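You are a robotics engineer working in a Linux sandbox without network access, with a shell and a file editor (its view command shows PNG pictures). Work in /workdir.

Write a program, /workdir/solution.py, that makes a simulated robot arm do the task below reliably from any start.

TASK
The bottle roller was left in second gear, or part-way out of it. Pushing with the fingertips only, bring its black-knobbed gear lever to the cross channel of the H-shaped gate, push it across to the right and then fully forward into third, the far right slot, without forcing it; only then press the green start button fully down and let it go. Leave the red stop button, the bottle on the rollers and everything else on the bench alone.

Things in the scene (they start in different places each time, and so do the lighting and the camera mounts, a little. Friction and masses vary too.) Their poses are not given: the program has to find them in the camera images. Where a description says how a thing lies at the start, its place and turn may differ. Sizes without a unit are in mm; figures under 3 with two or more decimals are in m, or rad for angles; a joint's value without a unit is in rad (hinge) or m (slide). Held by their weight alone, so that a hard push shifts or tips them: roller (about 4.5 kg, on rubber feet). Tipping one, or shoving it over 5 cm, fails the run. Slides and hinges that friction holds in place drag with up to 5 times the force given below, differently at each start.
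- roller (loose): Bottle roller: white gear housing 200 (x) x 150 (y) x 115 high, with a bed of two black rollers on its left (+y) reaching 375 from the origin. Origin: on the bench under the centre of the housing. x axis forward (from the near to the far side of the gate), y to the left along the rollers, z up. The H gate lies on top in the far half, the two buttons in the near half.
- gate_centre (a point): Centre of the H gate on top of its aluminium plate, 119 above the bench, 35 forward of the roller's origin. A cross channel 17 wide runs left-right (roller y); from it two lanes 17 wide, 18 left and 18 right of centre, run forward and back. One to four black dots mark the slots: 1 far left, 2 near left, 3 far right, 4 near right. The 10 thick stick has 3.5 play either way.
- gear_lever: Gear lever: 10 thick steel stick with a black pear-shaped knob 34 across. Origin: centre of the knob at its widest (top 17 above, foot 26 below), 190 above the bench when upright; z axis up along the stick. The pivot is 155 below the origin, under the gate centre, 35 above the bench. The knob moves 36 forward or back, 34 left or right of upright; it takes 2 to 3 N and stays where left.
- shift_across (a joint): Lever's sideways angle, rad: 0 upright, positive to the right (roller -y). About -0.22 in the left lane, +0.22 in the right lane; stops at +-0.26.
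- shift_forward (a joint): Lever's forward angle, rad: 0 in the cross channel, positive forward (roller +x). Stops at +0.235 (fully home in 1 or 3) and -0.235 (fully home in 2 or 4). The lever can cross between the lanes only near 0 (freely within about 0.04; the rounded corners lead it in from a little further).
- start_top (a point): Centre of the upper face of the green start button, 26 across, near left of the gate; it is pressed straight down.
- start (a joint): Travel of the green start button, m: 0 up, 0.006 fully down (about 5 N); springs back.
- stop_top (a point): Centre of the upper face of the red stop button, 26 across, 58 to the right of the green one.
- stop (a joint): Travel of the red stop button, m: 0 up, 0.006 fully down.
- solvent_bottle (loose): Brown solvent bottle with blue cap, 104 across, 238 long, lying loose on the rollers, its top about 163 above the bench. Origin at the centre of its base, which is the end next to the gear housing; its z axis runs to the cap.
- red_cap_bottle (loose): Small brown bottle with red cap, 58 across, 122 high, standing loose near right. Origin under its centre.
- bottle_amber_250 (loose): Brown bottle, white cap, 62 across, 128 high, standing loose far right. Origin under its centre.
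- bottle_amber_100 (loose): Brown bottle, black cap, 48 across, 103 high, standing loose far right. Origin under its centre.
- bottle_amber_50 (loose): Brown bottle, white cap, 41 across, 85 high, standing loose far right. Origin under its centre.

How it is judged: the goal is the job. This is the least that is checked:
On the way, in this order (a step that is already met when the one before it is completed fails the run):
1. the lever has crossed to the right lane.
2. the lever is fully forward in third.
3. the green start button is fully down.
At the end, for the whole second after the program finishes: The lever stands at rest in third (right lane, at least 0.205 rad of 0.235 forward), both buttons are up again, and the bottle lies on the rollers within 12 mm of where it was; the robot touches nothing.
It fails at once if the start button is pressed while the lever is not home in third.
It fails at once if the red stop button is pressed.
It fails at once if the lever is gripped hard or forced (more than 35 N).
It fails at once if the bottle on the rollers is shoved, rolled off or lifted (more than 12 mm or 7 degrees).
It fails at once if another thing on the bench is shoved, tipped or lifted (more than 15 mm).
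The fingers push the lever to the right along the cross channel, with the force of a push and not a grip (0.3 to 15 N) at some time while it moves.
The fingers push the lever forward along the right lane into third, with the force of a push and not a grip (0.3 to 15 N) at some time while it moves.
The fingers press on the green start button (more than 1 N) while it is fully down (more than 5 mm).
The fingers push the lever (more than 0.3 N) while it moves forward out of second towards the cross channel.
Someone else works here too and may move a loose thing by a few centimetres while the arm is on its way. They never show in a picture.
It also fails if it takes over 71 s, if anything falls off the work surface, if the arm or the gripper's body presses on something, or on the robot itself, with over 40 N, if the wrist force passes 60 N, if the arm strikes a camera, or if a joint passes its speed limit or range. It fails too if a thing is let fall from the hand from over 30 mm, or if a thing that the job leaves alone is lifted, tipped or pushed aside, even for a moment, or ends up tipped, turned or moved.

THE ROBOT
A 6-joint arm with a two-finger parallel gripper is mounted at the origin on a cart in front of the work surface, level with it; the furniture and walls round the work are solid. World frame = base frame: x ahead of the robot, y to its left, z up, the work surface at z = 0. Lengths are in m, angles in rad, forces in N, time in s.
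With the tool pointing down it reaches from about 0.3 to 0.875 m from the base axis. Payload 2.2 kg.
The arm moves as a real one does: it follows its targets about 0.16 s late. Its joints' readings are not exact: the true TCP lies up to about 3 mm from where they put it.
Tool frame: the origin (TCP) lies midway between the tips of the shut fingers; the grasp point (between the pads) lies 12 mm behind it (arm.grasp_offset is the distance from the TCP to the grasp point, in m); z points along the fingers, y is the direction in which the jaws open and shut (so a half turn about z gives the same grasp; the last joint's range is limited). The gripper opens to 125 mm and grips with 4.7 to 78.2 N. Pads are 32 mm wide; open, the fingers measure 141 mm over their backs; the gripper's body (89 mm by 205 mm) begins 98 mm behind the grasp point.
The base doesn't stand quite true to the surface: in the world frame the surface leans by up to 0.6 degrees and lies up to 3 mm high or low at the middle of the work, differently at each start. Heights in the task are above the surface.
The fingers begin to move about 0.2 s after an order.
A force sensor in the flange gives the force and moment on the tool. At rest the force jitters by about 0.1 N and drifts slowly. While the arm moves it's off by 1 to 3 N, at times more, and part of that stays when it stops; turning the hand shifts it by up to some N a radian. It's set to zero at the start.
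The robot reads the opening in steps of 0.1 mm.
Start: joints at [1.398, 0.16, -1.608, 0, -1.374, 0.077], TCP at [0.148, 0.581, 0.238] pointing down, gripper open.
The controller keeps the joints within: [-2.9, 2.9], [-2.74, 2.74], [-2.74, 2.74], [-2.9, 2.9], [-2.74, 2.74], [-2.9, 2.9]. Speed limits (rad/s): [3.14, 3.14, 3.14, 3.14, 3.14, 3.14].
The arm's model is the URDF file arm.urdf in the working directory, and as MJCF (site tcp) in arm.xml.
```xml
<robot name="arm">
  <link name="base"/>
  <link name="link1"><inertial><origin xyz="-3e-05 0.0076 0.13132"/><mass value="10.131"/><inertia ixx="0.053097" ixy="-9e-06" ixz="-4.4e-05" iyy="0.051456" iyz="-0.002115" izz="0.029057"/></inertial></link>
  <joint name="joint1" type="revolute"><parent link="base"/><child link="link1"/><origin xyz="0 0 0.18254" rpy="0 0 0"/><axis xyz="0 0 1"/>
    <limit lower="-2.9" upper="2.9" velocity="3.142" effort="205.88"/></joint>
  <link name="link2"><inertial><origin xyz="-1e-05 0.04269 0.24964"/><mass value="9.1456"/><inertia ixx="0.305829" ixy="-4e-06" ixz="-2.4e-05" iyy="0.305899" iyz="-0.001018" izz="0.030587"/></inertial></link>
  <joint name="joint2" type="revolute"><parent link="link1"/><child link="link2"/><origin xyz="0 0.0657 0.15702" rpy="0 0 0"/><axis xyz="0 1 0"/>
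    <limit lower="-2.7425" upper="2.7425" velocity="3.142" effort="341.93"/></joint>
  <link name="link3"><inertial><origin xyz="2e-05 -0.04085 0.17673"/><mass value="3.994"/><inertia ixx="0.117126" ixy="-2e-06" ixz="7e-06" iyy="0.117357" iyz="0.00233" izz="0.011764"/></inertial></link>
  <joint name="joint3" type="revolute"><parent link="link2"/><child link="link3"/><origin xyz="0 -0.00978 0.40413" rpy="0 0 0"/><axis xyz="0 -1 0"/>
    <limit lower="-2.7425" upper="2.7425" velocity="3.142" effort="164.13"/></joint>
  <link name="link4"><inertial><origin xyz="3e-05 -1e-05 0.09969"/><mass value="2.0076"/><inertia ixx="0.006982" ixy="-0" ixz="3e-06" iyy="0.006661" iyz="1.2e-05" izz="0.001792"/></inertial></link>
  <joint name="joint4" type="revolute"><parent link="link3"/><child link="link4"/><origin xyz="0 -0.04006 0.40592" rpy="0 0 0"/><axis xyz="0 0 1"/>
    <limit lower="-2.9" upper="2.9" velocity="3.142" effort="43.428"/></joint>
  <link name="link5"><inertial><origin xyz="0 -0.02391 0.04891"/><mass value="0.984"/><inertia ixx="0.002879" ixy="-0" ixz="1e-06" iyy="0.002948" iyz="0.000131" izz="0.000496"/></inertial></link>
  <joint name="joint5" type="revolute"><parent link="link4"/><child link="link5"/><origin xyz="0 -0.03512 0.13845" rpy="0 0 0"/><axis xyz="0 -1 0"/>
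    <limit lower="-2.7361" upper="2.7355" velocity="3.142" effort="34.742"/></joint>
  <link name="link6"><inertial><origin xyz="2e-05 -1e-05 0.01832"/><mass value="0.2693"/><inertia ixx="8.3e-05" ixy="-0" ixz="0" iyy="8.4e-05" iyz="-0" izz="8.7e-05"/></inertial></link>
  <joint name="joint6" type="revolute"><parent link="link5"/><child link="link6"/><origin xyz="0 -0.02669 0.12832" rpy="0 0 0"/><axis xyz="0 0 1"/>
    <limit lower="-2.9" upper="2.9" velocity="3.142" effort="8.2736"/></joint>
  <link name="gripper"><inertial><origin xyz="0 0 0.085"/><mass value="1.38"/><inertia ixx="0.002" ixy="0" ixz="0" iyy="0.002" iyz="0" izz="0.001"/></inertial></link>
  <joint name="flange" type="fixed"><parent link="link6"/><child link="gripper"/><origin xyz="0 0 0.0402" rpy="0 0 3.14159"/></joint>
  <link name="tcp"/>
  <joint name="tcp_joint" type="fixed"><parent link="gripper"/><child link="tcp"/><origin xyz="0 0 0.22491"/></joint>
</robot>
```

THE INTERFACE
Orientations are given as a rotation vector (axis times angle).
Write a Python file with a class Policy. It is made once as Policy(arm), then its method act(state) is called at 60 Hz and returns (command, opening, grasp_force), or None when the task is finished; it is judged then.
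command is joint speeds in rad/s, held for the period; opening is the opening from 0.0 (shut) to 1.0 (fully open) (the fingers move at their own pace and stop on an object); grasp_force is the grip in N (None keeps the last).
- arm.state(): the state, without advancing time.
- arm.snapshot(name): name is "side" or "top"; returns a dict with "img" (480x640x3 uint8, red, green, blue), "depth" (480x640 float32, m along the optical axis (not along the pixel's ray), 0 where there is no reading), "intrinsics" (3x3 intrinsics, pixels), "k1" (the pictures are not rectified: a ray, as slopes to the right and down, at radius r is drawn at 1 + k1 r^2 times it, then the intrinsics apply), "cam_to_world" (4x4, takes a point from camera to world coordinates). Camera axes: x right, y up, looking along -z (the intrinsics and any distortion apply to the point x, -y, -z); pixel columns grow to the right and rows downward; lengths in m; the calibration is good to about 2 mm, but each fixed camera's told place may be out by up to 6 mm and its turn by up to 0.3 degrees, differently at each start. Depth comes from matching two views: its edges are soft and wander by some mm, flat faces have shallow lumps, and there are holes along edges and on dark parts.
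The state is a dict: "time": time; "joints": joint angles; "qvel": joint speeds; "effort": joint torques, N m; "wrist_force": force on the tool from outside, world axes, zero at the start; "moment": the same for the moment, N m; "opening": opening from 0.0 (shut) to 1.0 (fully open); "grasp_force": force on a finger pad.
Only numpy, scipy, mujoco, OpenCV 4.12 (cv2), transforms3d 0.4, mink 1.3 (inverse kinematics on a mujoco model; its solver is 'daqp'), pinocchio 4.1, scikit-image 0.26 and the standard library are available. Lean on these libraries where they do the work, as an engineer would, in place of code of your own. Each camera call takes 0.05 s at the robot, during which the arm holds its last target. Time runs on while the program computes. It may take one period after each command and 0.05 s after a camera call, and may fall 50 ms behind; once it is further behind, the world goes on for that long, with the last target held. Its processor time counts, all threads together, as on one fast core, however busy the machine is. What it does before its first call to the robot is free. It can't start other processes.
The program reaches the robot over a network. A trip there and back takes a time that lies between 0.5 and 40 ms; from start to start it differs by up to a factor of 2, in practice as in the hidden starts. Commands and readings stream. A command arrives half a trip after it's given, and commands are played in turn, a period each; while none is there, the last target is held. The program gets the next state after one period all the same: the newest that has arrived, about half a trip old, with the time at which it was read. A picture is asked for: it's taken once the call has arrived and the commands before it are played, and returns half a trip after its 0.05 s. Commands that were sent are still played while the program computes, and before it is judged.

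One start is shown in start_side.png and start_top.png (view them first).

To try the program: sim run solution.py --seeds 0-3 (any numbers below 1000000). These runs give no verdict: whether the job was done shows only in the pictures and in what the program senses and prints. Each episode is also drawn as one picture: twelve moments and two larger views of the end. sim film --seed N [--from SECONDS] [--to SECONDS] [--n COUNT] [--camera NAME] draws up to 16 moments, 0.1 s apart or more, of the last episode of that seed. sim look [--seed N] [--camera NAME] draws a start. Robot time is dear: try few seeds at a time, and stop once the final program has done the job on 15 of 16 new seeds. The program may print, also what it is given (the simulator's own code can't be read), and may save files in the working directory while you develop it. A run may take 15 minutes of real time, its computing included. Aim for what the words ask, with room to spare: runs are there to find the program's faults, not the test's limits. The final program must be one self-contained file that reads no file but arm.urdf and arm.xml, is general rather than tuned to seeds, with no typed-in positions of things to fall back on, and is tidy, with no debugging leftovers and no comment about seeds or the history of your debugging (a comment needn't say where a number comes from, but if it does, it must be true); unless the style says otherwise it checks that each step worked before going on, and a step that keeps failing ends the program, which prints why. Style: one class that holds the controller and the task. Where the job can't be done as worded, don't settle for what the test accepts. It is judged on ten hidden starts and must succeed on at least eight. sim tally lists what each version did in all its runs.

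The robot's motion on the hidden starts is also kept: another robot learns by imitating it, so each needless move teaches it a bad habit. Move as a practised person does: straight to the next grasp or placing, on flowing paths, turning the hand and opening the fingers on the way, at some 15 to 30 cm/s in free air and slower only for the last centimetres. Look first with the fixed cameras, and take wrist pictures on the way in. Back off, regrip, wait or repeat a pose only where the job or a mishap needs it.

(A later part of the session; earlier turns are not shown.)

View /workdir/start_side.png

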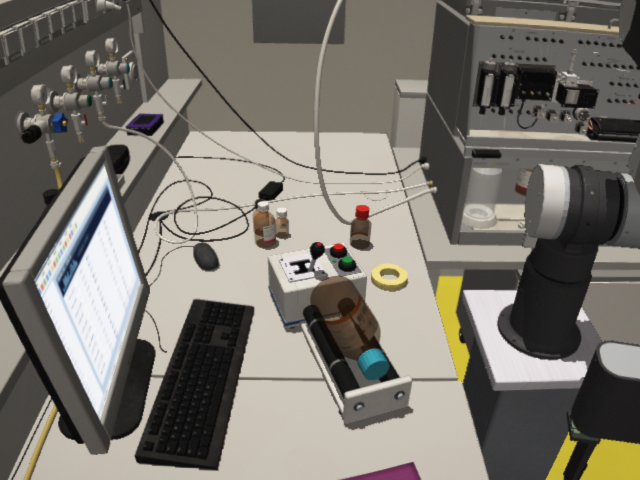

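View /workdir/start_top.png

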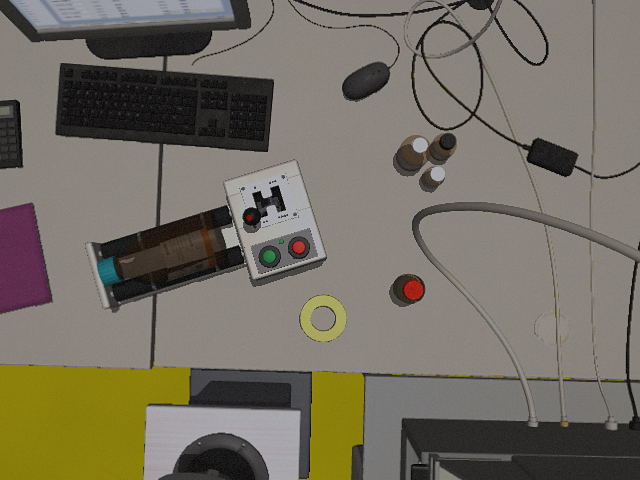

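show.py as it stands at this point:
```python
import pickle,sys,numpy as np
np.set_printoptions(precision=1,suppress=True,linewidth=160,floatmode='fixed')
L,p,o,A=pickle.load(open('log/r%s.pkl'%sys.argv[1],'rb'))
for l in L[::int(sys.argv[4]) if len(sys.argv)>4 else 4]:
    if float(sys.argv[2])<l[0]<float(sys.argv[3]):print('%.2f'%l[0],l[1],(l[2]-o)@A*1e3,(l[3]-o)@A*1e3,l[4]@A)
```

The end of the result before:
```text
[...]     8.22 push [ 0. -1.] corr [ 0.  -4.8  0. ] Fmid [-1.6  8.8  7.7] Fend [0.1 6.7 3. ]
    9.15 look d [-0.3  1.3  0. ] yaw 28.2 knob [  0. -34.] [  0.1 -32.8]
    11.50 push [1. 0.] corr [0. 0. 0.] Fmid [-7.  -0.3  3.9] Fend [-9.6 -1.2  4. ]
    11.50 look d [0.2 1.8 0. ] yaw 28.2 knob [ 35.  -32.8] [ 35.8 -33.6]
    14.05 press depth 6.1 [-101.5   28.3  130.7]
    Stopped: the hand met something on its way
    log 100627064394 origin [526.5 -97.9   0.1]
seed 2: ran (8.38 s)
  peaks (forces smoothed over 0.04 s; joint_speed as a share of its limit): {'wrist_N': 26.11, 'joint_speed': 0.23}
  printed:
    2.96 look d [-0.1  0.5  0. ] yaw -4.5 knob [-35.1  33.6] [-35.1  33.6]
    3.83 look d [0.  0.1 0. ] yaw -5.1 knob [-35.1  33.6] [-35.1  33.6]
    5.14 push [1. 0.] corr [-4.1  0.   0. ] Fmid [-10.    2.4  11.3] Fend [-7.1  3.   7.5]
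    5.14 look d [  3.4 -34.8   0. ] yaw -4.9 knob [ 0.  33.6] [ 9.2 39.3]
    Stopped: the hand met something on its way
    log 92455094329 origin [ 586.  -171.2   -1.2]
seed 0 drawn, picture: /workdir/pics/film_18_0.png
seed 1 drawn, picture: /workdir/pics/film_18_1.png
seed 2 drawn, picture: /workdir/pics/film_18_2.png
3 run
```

```bash
cd /workdir; python3 show.py 92455094329 2.5 9 4; echo; python3 show.py 100627064394 3.4 15 4; python3 - <<'E'
import pickle,cv2,numpy as np
L,p,o,A=pickle.load(open('log/r92455094329.pkl','rb'))
cv2.imwrite('m.png',np.hstack([cv2.resize(v['img'][160:400,220:420,::-1],None,fx=2.4,fy=2.4,interpolation=cv2.INTER_CUBIC) for v in p[1:]]))
E
```

View /workdir/m.png

View /workdir/pics/film_18_2.png

```text
2.51 app [-142.9  268.2  236.1] [-116.1  228.8  235.1] [0.6 0.4 0.6]
2.58 app [-132.2  252.1  236.0] [-106.4  212.1  235.0] [-0.1  0.8  1.8]
2.64 app [-121.8  235.8  235.9] [-97.4 195.2 235.0] [-0.1 -0.2 -0.8]
2.71 app [-111.9  219.3  235.8] [-90.1 179.4 235.0] [-0.1  1.7 -1.2]
2.77 app [-102.8  202.5  235.7] [-84.6 165.3 235.0] [ 0.5  2.1 -1.8]
2.84 app [-94.9 186.4 235.5] [-81.1 153.0 235.0] [ 0.5 -0.0 -1.7]
2.91 app [-88.8 171.6 235.3] [-79.5 142.6 235.0] [-0.6  0.7 -1.3]
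3.02 app [-82.4 149.7 235.1] [-79.3 133.5 234.5] [ 1.2 -1.3 -0.4]
3.09 app [-81.0 141.6 235.0] [-79.4 123.7 232.6] [ 0.6 -0.4 -0.1]
3.16 app [-79.9 136.4 234.8] [-79.4 114.2 229.6] [0.6 1.4 1.1]
3.23 app [-78.8 128.2 233.9] [-79.4 105.1 225.4] [ 0.4 -0.4 -0.2]
3.29 app [-77.2 119.3 232.4] [-79.5  96.7 220.0] [ 1.3 -0.3  0.2]
3.36 app [-76.9 110.2 228.7] [-79.5  89.3 213.3] [ 0.4 -0.1  1.6]
3.42 app [-77.6 101.5 222.9] [-79.5  82.9 205.6] [-0.3 -0.3  0.8]
3.49 app [-78.2  93.6 216.0] [-79.5  77.6 197.2] [-0.6 -0.1  0.7]
3.56 app [-78.5  86.8 208.4] [-79.5  73.4 188.5] [1.1 0.9 0.3]
3.62 app [-78.8  81.0 200.1] [-79.6  70.7 181.4] [ 0.0 -1.7  0.3]
3.69 app [-79.3  76.3 191.6] [-79.6  69.1 176.3] [ 0.2 -1.1  0.9]
3.76 app [-79.9  73.0 184.0] [-79.6  68.3 173.5] [-0.6  0.2  0.0]
3.83 push [-80.1  70.9 178.4] [-79.3  68.2 173.2] [-0.0  0.2 -0.1]
3.94 push [-79.8  69.2 174.2] [-77.2  68.2 173.2] [0.7 0.5 0.1]
4.01 push [-78.9  69.0 174.1] [-74.5  68.2 173.2] [1.0 0.5 0.6]
4.08 push [-78.2  69.0 173.2] [-71.8  68.2 173.2] [ 0.5 -0.1 -0.1]
4.14 push [-76.2  68.9 172.7] [-69.2  68.2 173.2] [-1.0 -0.3 -0.0]
4.21 push [-73.1  68.8 173.0] [-66.5  68.2 175.9] [-0.5  0.7  0.4]
4.28 push [-69.8  68.7 173.6] [-63.0  68.1 173.2] [ 0.2  0.3 -0.1]
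4.34 push [-66.3  68.7 175.1] [-58.3  68.1 174.8] [0.2 0.2 0.2]
4.41 push [-65.3  68.7 174.8] [-54.7  68.1 176.6] [-6.2  1.0  5.2]
4.47 push [-63.4  68.7 175.1] [-52.0  68.1 176.6] [-9.6  2.5  8.4]
4.54 push [-60.4  68.9 176.0] [-49.2  68.1 176.7] [-10.5   2.3   9.8]
4.61 push [-56.7  69.0 177.0] [-44.8  68.1 177.7] [-9.2  2.3 11.3]
4.67 push [-53.6  69.2 177.7] [-40.2  68.1 178.7] [-10.3   3.4  12.6]
4.74 push [-49.6  69.3 178.5] [-35.5  68.0 179.5] [-8.9  3.7 11.0]
4.81 push [-45.0  69.4 179.3] [-31.3  68.0 180.3] [-8.6  5.1 10.3]
4.88 push [-40.1  69.5 180.1] [-28.3  68.0 180.8] [-7.5  3.7  9.6]
4.94 push [-35.8  69.5 180.4] [-26.8  68.0 181.0] [-7.6  3.5  8.7]
5.01 push [-32.3  69.6 180.8] [-26.6  68.0 181.0] [-7.1  3.7  7.3]
5.08 push [-30.0  69.5 180.9] [-26.6  68.0 181.0] [-6.8  4.0  7.5]
5.14 go [-29.3  69.5 180.9] [-26.6  67.9 181.0] [-7.3  3.4  7.9]
5.27 go [-28.9  69.5 181.0] [-26.5  66.1 180.2] [-7.2  3.4  7.2]
5.33 go [-28.9  69.5 181.0] [-26.2  62.8 178.5] [-7.4  4.2  7.7]
5.40 go [-29.0  68.8 180.5] [-26.0  61.8 177.0] [-7.2  6.0  6.6]
5.47 go [-29.3  66.7 179.0] [-25.8  63.4 176.2] [-6.6  4.3  4.9]
5.53 go [-29.1  65.1 177.8] [-25.8  67.5 175.7] [-7.5  4.3  6.2]
5.60 go [-28.4  65.1 177.6] [-25.6  73.5 175.6] [-7.2  3.5  7.8]
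5.67 go [-27.7  65.4 177.6] [-23.7  78.4 175.6] [-6.7 -2.6  6.7]
5.73 go [-27.4  67.8 177.3] [-19.8  82.4 175.6] [-5.8 -5.7  4.2]
5.80 go [-27.3  72.5 176.1] [-13.4  85.5 175.6] [-7.4 -5.0  5.0]
5.87 go [-24.6  75.5 175.3] [ -4.3  87.5 175.6] [-7.8 -9.4  2.8]
5.93 go [-19.2  79.3 174.7] [  5.7  88.3 175.6] [-8.6 -7.9  0.4]
6.00 go [-10.8  81.9 174.5] [ 15.7  88.1 175.6] [-7.2 -6.7  0.1]
6.07 go [ -1.8  83.5 174.0] [ 25.6  86.8 175.6] [-8.5 -6.3  0.4]
6.13 go [  7.3  84.1 173.2] [ 34.0  83.9 175.6] [-7.6 -6.6 -3.3]
6.20 go [ 12.5  83.9 172.2] [ 37.2  82.0 176.1] [-15.2  -5.6   1.6]
6.27 go [ 16.5  83.6 171.5] [ 37.2  82.0 178.6] [-21.6  -4.9   6.9]
6.33 go [ 19.4  83.6 171.4] [ 37.2  82.0 183.3] [-24.7  -1.7   6.4]
6.40 go [ 22.4  83.9 172.4] [ 37.2  82.0 190.2] [-23.3  -2.4  -2.1]
6.47 go [ 24.0  84.3 173.7] [ 37.2  82.0 199.4] [-21.1  -2.4 -15.0]
6.53 go [ 25.2  84.6 176.3] [ 37.2  82.0 209.4] [-15.8  -2.5 -18.5]
6.60 go [ 26.6  84.9 184.4] [ 37.2  82.0 219.4] [-19.7  -1.6 -10.3]
6.67 go [ 38.9  84.9 200.1] [ 37.2  82.0 229.0] [-4.7 -1.6 -3.7]
6.73 go [ 50.1  84.7 217.6] [ 37.2  82.0 236.6] [6.1 0.8 1.1]
6.80 go [ 49.1  84.4 228.7] [ 37.2  82.0 241.8] [2.6 1.0 0.2]
6.87 go [ 47.4  84.4 236.7] [ 37.2  82.0 244.7] [0.8 0.4 1.3]
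6.93 go [ 46.1  84.2 242.7] [ 37.2  82.0 245.0] [0.6 0.2 1.5]
7.00 go [ 44.6  83.8 246.2] [ 37.2  82.0 245.0] [ 0.9 -0.3  0.6]
7.07 go [ 43.5  83.8 247.4] [ 37.2  82.0 245.0] [ 0.2 -0.0 -0.0]

3.42 app [-55.0  51.5 205.0] [-56.6  40.8 185.4] [4.4 1.8 0.1]
3.49 app [-54.2  45.5 197.9] [-56.6  38.8 179.6] [ 3.3  0.6 -0.7]
3.56 app [-54.5  41.8 190.2] [-56.6  37.7 176.0] [ 2.7  1.4 -0.7]
3.62 app [-55.6  39.9 183.2] [-56.6  37.4 174.8] [ 3.3  0.9 -2.0]
3.74 push [-56.4  38.2 176.5] [-54.9  37.4 174.8] [ 3.7  1.7 -0.7]
3.81 push [-56.0  37.7 175.9] [-52.2  37.4 174.8] [ 2.8  2.3 -0.5]
3.88 push [-55.1  37.2 175.4] [-49.6  37.4 174.8] [3.0 2.2 0.0]
3.94 push [-54.1  37.4 174.4] [-46.9  37.4 176.7] [ 2.1  1.9 -1.3]
4.01 push [-51.4  37.2 174.5] [-44.2  37.4 177.3] [ 2.7  2.4 -1.1]
4.08 push [-48.1  36.9 175.4] [-40.2  37.4 178.2] [ 2.9  2.5 -0.8]
4.14 push [-44.3  36.4 176.9] [-35.6  37.4 179.2] [3.4 1.8 0.3]
4.21 push [-40.7  36.5 178.1] [-31.3  37.4 179.9] [ 2.6  1.0 -0.4]
4.28 push [-36.6  36.7 179.0] [-28.1  37.4 180.3] [ 3.1  1.4 -0.2]
4.34 push [-34.6  37.0 179.3] [-25.9  37.4 180.4] [-2.8  0.4  1.5]
4.41 push [-32.6  37.1 179.8] [-23.7  37.4 180.4] [-5.3  0.8  4.6]
4.47 push [-30.0  37.2 180.4] [-21.5  37.4 180.4] [-5.1  1.1  5.7]
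4.54 push [-27.7  37.3 180.8] [-20.2  37.4 180.6] [-5.2  1.7  7.5]
4.61 push [-25.5  37.3 181.2] [-20.2  37.4 180.6] [-5.3  2.2  9.3]
4.67 push [-23.9  37.4 181.5] [-20.2  37.4 180.6] [-5.6  2.4  9.2]
4.79 push [-23.1  37.4 181.7] [-19.8  37.4 181.4] [-5.6  3.1  9.8]
4.86 push [-23.0  37.4 181.7] [-17.5  37.4 181.3] [-5.4  2.8  8.9]
4.92 push [-22.5  37.4 181.8] [-14.8  37.4 181.8] [-5.9  2.6  7.6]
4.99 push [-21.0  37.5 182.1] [-12.2  37.4 182.2] [-6.2  2.3  8.5]
5.06 push [-18.7  37.5 182.5] [ -9.1  37.4 182.7] [-5.9  3.6  8.6]
5.12 push [-16.1  37.6 182.9] [ -5.3  37.4 183.3] [-4.9  2.9  9.0]
5.19 push [-13.1  37.7 183.3] [ -2.8  37.4 183.7] [-5.1  3.2  9.1]
5.26 push [ -9.6  37.7 183.7] [ -1.8  37.4 183.8] [-4.1  4.5  6.7]
5.33 push [ -6.8  37.8 184.0] [ -1.8  37.4 183.8] [-4.6  4.1  8.3]
5.39 push [ -5.2  37.8 184.1] [ -1.8  37.4 183.8] [-4.3  3.9  7.3]
5.52 go [ -4.4  37.8 184.2] [ -2.6  37.7 183.7] [-4.3  3.3  7.7]
5.58 go [ -4.3  37.9 184.2] [ -5.3  38.9 183.2] [-4.4  3.6  7.6]
5.65 go [ -4.3  37.8 184.2] [-10.1  41.1 182.3] [-3.6  3.2  6.1]
5.72 go [ -5.4  38.1 184.2] [-16.6  44.6 181.1] [-2.1  0.3  4.2]
5.78 go [ -6.9  39.0 183.8] [-24.4  49.9 179.7] [ 2.8 -2.0  1.4]
5.85 go [-11.6  43.8 182.0] [-30.9  56.4 178.5] [ 4.7  1.6 -0.4]
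5.92 go [-20.1  48.8 180.2] [-34.4  62.6 177.9] [ 2.3  2.2 -1.0]
5.98 go [-27.0  54.3 179.3] [-35.4  68.8 177.7] [ 0.4  1.3 -0.7]
6.05 go [-31.4  60.0 178.8] [-34.4  75.8 177.7] [2.7 0.2 0.8]
6.12 go [-33.4  66.0 178.7] [-31.9  81.0 177.7] [ 2.9  1.6 -0.2]
6.18 go [-33.2  72.5 178.5] [-27.9  84.1 177.7] [2.6 1.9 0.2]
6.25 go [-31.5  77.9 178.4] [-22.4  85.5 177.7] [2.9 2.7 0.7]
6.32 go [-28.6  81.6 178.1] [-14.6  85.4 177.7] [ 2.6  2.0 -0.3]
6.38 go [-25.0  84.4 177.3] [ -7.1  84.9 177.7] [ 1.3  2.8 -0.5]
6.45 go [-18.5  85.1 176.9] [ -1.9  84.0 177.7] [ 2.9  1.6 -0.9]
6.52 push [-11.0  84.5 177.0] [ -0.4  82.2 177.7] [3.0 1.4 0.0]
6.58 push [ -5.4  83.7 177.0] [ -0.4  79.5 177.7] [3.6 2.3 0.4]
6.65 push [ -2.7  82.3 176.9] [ -0.4  76.9 177.7] [3.2 1.4 0.1]
6.72 push [ -1.5  80.8 177.0] [ -0.4  74.2 177.7] [2.4 2.2 0.1]
6.78 push [ -1.2  78.2 177.3] [ -0.4  71.5 177.7] [ 2.7  2.6 -0.4]
6.85 push [ -1.2  75.6 177.5] [ -0.4  68.9 177.8] [ 3.4  2.9 -0.7]
6.92 push [ -1.1  72.6 177.6] [ -0.3  66.2 178.6] [ 2.8  2.8 -0.5]
6.98 push [ -1.2  69.8 177.8] [ -0.2  63.5 179.4] [ 3.1  2.0 -0.3]
7.05 push [ -0.9  66.8 178.3] [ -0.2  60.9 180.2] [ 3.7  1.5 -0.9]
7.12 push [ -0.4  63.8 179.1] [ -0.1  58.2 180.9] [3.0 3.4 0.4]
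7.18 push [ -0.9  63.0 179.4] [ -0.2  55.5 180.0] [ 3.0  8.1 -1.1]
7.25 push [ -0.9  61.6 179.6] [ -0.2  52.9 179.9] [3.5 9.8 1.5]
7.32 push [ -0.7  58.7 180.2] [ -0.1  50.2 180.4] [2.6 9.7 5.2]
7.38 push [ -0.6  56.1 180.7] [ -0.1  46.2 181.2] [ 2.3 10.6  7.0]
7.45 push [ -0.5  53.3 181.3] [ -0.0  41.5 182.2] [ 2.9 11.1  8.0]
7.52 push [ -0.5  49.7 182.0] [  0.0  36.9 183.0] [ 2.1 10.9  7.6]
7.58 push [ -0.5  45.4 182.7] [  0.0  32.2 183.8] [ 2.2 10.3  7.0]
7.65 push [ -0.5  40.9 183.5] [  0.0  27.5 184.4] [1.9 9.1 6.9]
7.72 push [ -0.5  36.2 184.1] [ -0.0  22.9 184.9] [2.8 9.4 6.9]
7.78 push [ -0.5  31.5 184.7] [ -0.0  18.2 185.2] [1.9 8.5 6.4]
7.85 push [ -0.6  26.8 185.1] [ -0.0  13.5 185.4] [ 2.4 10.2  5.0]
7.92 push [ -0.6  22.1 185.3] [ -0.0   8.9 185.4] [1.6 8.7 5.2]
7.98 push [ -0.7  17.4 185.4] [  0.0   4.2 185.2] [2.7 8.6 5.5]
8.05 push [ -0.7  12.8 185.4] [  0.0  -0.1 185.0] [2.5 9.8 3.5]
8.12 push [ -0.7   8.1 185.2] [  0.0  -3.4 184.7] [3.2 8.5 4.2]
8.18 push [ -0.8   3.8 184.9] [  0.0  -5.2 184.5] [3.2 7.8 3.4]
8.25 go [ -1.0   0.3 184.6] [ -0.5  -4.8 184.1] [2.6 8.5 3.4]
8.32 go [ -1.1  -2.1 184.3] [ -2.3  -2.6 183.0] [3.0 7.1 3.6]
8.38 go [ -1.6  -2.6 184.0] [ -5.8   0.9 181.1] [3.3 6.9 3.1]
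8.45 go [ -1.9  -2.7 183.7] [-11.5   5.0 178.8] [5.4 5.3 2.0]
8.52 go [ -5.3  -2.8 182.1] [-18.1   7.5 177.5] [3.8 0.9 0.5]
8.58 go [-10.9   1.4 179.8] [-24.5   7.9 177.2] [ 4.4  2.8 -0.8]
8.65 go [-17.2   5.2 178.2] [-29.2   6.3 177.2] [ 3.2  2.7 -0.8]
8.72 go [-23.1   6.5 177.9] [-32.4   2.8 177.2] [ 2.8  2.4 -0.8]
8.78 go [-27.4   5.8 178.1] [-34.4  -2.8 177.2] [ 3.7  2.5 -0.4]
8.85 go [-30.6   3.1 178.2] [-35.0 -11.0 177.2] [3.1 2.0 0.3]
8.92 go [-33.5  -1.2 177.7] [-34.8 -20.2 177.2] [ 1.8  3.8 -0.4]
8.98 go [-35.1  -7.7 176.8] [-34.3 -27.2 177.2] [ 2.9  2.4 -0.7]
9.05 go [-35.5 -16.0 176.6] [-33.6 -31.8 177.2] [ 3.9  1.1 -0.6]
9.12 go [-34.9 -23.6 176.5] [-33.0 -34.0 177.2] [2.7 1.3 0.4]
9.23 push [-33.8 -31.6 176.3] [-31.9 -34.0 177.2] [3.7 1.2 0.2]
9.30 push [-33.2 -32.9 176.5] [-29.3 -34.0 177.2] [ 3.3  2.3 -0.2]
9.37 push [-32.0 -33.4 176.8] [-26.6 -34.0 177.2] [ 2.8  2.0 -0.0]
9.43 push [-30.4 -34.2 177.1] [-23.9 -34.0 177.4] [2.4 1.5 0.1]
9.50 push [-27.7 -34.2 177.3] [-21.3 -34.0 177.6] [ 3.0  1.7 -0.5]
9.57 push [-25.1 -34.0 177.4] [-18.6 -34.0 177.8] [3.0 1.8 0.5]
9.63 push [-22.4 -33.7 177.5] [-15.9 -34.0 178.0] [ 2.4  1.8 -0.0]
9.70 push [-19.6 -33.6 177.7] [-13.3 -34.0 178.1] [3.2 1.5 0.5]
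9.77 push [-16.9 -33.5 177.9] [-10.6 -34.0 178.1] [2.6 1.7 0.8]
9.83 push [-14.2 -33.4 178.0] [ -7.9 -34.0 178.1] [2.8 1.3 0.2]
9.90 push [-11.6 -33.3 178.0] [ -5.3 -34.0 178.1] [ 2.3  1.8 -0.3]
9.97 push [ -8.9 -33.3 178.1] [ -2.6 -34.0 178.0] [ 2.3  1.7 -1.0]
10.03 push [ -7.2 -33.3 178.1] [  0.1 -34.0 177.8] [0.3 0.8 1.1]
10.10 push [ -5.8 -33.3 178.1] [  2.7 -34.0 177.9] [-2.0  0.5  2.9]
10.17 push [ -4.1 -33.4 178.1] [  5.4 -34.0 178.0] [-4.3  1.2  5.8]
10.23 push [ -1.3 -33.4 178.3] [  8.5 -34.0 178.1] [-3.9  1.0  5.9]
10.30 push [  1.5 -33.5 178.4] [ 13.1 -34.0 178.1] [-3.3  0.3  5.3]
10.37 push [  4.5 -33.5 178.5] [ 17.7 -34.0 178.1] [-4.1  0.8  5.5]
10.43 push [  8.6 -33.5 178.6] [ 22.3 -34.0 177.9] [-3.7  1.4  5.8]
10.50 push [ 13.0 -33.5 178.5] [ 26.0 -34.0 177.7] [-2.8  1.1  4.5]
10.57 push [ 17.5 -33.5 178.3] [ 28.5 -34.0 177.5] [-3.6  1.4  3.9]
10.63 push [ 21.2 -33.5 178.0] [ 29.8 -34.0 177.3] [-3.5  0.9  4.3]
10.70 push [ 24.4 -33.4 177.7] [ 30.6 -34.0 177.2] [-2.9  1.3  5.1]
10.77 push [ 26.3 -33.4 177.5] [ 31.4 -34.0 177.2] [-3.0  1.6  4.4]
10.83 push [ 27.5 -33.3 177.3] [ 32.2 -34.0 177.1] [-2.7  1.9  4.5]
10.90 push [ 28.4 -33.3 177.2] [ 33.0 -34.0 177.1] [-2.5  1.5  4.7]
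10.97 push [ 29.3 -33.3 177.1] [ 33.8 -34.0 177.1] [-2.8  1.7  4.4]
11.03 push [ 30.1 -33.3 177.0] [ 34.6 -34.0 177.1] [-2.8  1.7  4.1]
11.10 push [ 30.7 -33.3 176.9] [ 35.4 -34.0 177.1] [-3.0  1.5  3.6]
11.17 push [ 31.5 -33.2 176.8] [ 36.2 -34.0 177.1] [-2.9  1.0  3.2]
11.23 push [ 32.0 -33.2 176.7] [ 37.0 -34.0 177.1] [-3.9  1.1  3.5]
11.30 push [ 32.3 -33.2 176.7] [ 37.8 -34.0 177.1] [-4.6  1.0  3.3]
11.37 push [ 32.7 -33.1 176.6] [ 38.6 -34.0 177.1] [-4.8  0.6  3.8]
11.43 push [ 33.1 -33.1 176.6] [ 39.4 -34.0 177.1] [-6.1  0.7  3.6]
11.50 go [ 33.4 -33.1 176.5] [ 39.8 -34.0 177.1] [-6.4  0.5  3.9]
11.62 go [ 34.0 -33.1 176.4] [ 37.9 -33.9 177.1] [-7.5  0.8  4.3]
11.68 go [ 34.0 -33.1 176.4] [ 33.7 -33.6 177.1] [-7.6  0.4  4.2]
11.75 go [ 33.8 -33.1 176.5] [ 27.4 -32.5 177.1] [-5.9 -0.2  3.5]
11.82 go [ 32.0 -33.0 176.8] [ 19.1 -30.3 177.2] [-3.0 -1.4  2.3]
11.88 go [ 29.5 -32.9 177.2] [  9.6 -27.2 177.2] [ 2.1 -1.4  1.2]
11.95 go [ 24.4 -29.7 177.2] [  0.3 -23.5 177.3] [5.6 0.6 0.8]
12.02 go [ 14.9 -26.4 177.1] [ -8.9 -19.5 177.3] [ 4.8 -0.8 -0.7]
12.08 go [  5.8 -23.2 177.5] [-17.9 -15.3 177.4] [ 4.5  1.2 -2.0]
12.15 go [ -3.2 -19.7 177.9] [-26.9 -10.8 177.4] [ 4.0  1.4 -0.7]
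12.22 go [-12.3 -15.8 178.1] [-35.7  -6.2 177.5] [4.4 1.3 1.2]
12.28 go [-21.3 -11.6 178.3] [-44.5  -1.4 177.6] [ 3.6  1.3 -0.5]
12.35 go [-30.3  -7.2 178.4] [-53.3   3.4 177.4] [ 4.1  0.6 -0.8]
12.42 go [-39.0  -2.7 178.5] [-62.0   8.2 176.7] [2.7 1.2 1.5]
12.48 go [-47.7   1.8 178.4] [-70.7  13.0 175.5] [2.8 2.4 0.5]
12.55 go [-56.4   6.5 178.0] [-79.3  17.7 173.4] [4.5 1.1 1.6]
12.62 go [-65.2  11.2 177.0] [-87.5  22.2 169.9] [4.3 1.3 1.1]
12.68 go [-73.8  15.9 175.3] [-93.9  25.7 165.2] [2.9 1.5 1.4]
12.75 go [-81.9  20.2 172.5] [-97.8  27.8 159.9] [1.4 1.2 1.7]
12.82 go [-88.8  24.0 168.4] [-99.7  28.8 154.1] [3.5 1.6 0.8]
12.88 go [-93.8  26.5 163.4] [-100.0   29.0  150.0] [3.3 1.5 0.8]
12.95 press [-97.4  27.8 157.5] [-100.0   29.0  148.0] [3.6 1.8 1.4]
13.02 press [-99.7  28.8 152.3] [-100.0   29.0  146.3] [ 1.9  1.4 -0.3]
13.08 press [-100.4   28.7  149.3] [-100.0   29.0  144.6] [ 3.4  2.6 -0.1]
13.15 press [-100.5   28.3  147.3] [-100.0   29.0  143.0] [3.1 2.0 0.8]
13.22 press [-100.6   28.2  145.4] [-100.0   29.0  141.3] [3.6 1.0 1.2]
13.28 press [-100.9   28.2  143.4] [-100.0   29.0  139.6] [4.2 2.0 0.5]
13.35 press [-101.1   28.3  141.6] [-100.0   29.0  138.0] [3.8 1.3 0.3]
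13.42 press [-101.2   28.4  139.8] [-100.0   29.0  136.3] [2.9 1.4 0.3]
13.48 press [-101.3   28.4  138.0] [-100.0   29.0  134.6] [2.9 1.6 0.5]
13.55 press [-101.4   28.4  136.4] [-100.0   29.0  133.1] [3.4 2.2 2.3]
13.62 press [-101.4   28.4  135.0] [-100.0   29.0  132.3] [2.5 2.2 2.6]
13.68 press [-101.4   28.4  133.6] [-100.0   29.0  131.5] [3.2 1.9 3.3]
13.75 press [-101.4   28.4  132.5] [-100.0   29.0  130.7] [3.1 2.4 4.3]
13.82 press [-101.4   28.4  131.6] [-100.0   29.0  129.9] [3.1 2.1 4.1]
13.88 press [-101.5   28.4  130.9] [-100.0   29.0  129.1] [2.5 3.2 8.7]
13.95 press [-101.5   28.3  130.8] [-100.0   29.0  128.5] [ 1.6  4.7 12.0]
14.02 press [-101.5   28.3  130.7] [-100.0   29.0  128.5] [ 1.1  5.4 15.1]
14.08 go [-101.5   28.2  130.6] [-100.0   29.0  129.3] [ 0.9  6.2 17.5]
14.15 go [-101.5   28.3  130.6] [-100.0   29.0  132.4] [ 0.7  6.1 17.7]
14.22 go [-101.5   28.3  130.6] [-100.0   29.0  137.7] [ 0.7  6.1 17.4]
14.28 go [-101.5   28.3  130.9] [-100.0   29.0  145.2] [2.3 3.9 9.4]
14.35 go [-101.5   28.4  132.6] [-100.0   29.0  152.4] [4.5 1.0 1.9]
14.42 go [-101.9   28.7  138.6] [-100.0   29.0  154.3] [ 3.5  1.5 -1.2]
14.48 go [-102.2   28.9  145.2] [-100.0   29.0  158.5] [ 2.4  3.1 -0.8]
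14.55 go [-101.3   28.4  150.4] [-100.0   29.0  164.9] [ 3.4  2.1 -0.4]
14.62 go [-101.5   28.9  155.1] [-100.0   29.0  173.5] [ 3.5  2.2 -1.3]
14.68 go [-101.5   29.2  161.2] [-100.0   29.0  183.5] [ 3.2  1.4 -1.4]
14.75 go [-101.1   29.2  169.4] [-100.0   29.0  193.5] [ 3.5  1.3 -1.9]
14.82 go [-100.3   28.9  179.2] [-100.0   29.0  203.5] [ 3.1  1.4 -0.9]
14.88 go [-99.7  28.6 189.5] [-100.0   29.0  213.5] [3.6 1.0 1.2]
14.95 go [-99.4  28.6 199.5] [-100.0   29.0  223.5] [ 2.1  1.1 -1.2]
```

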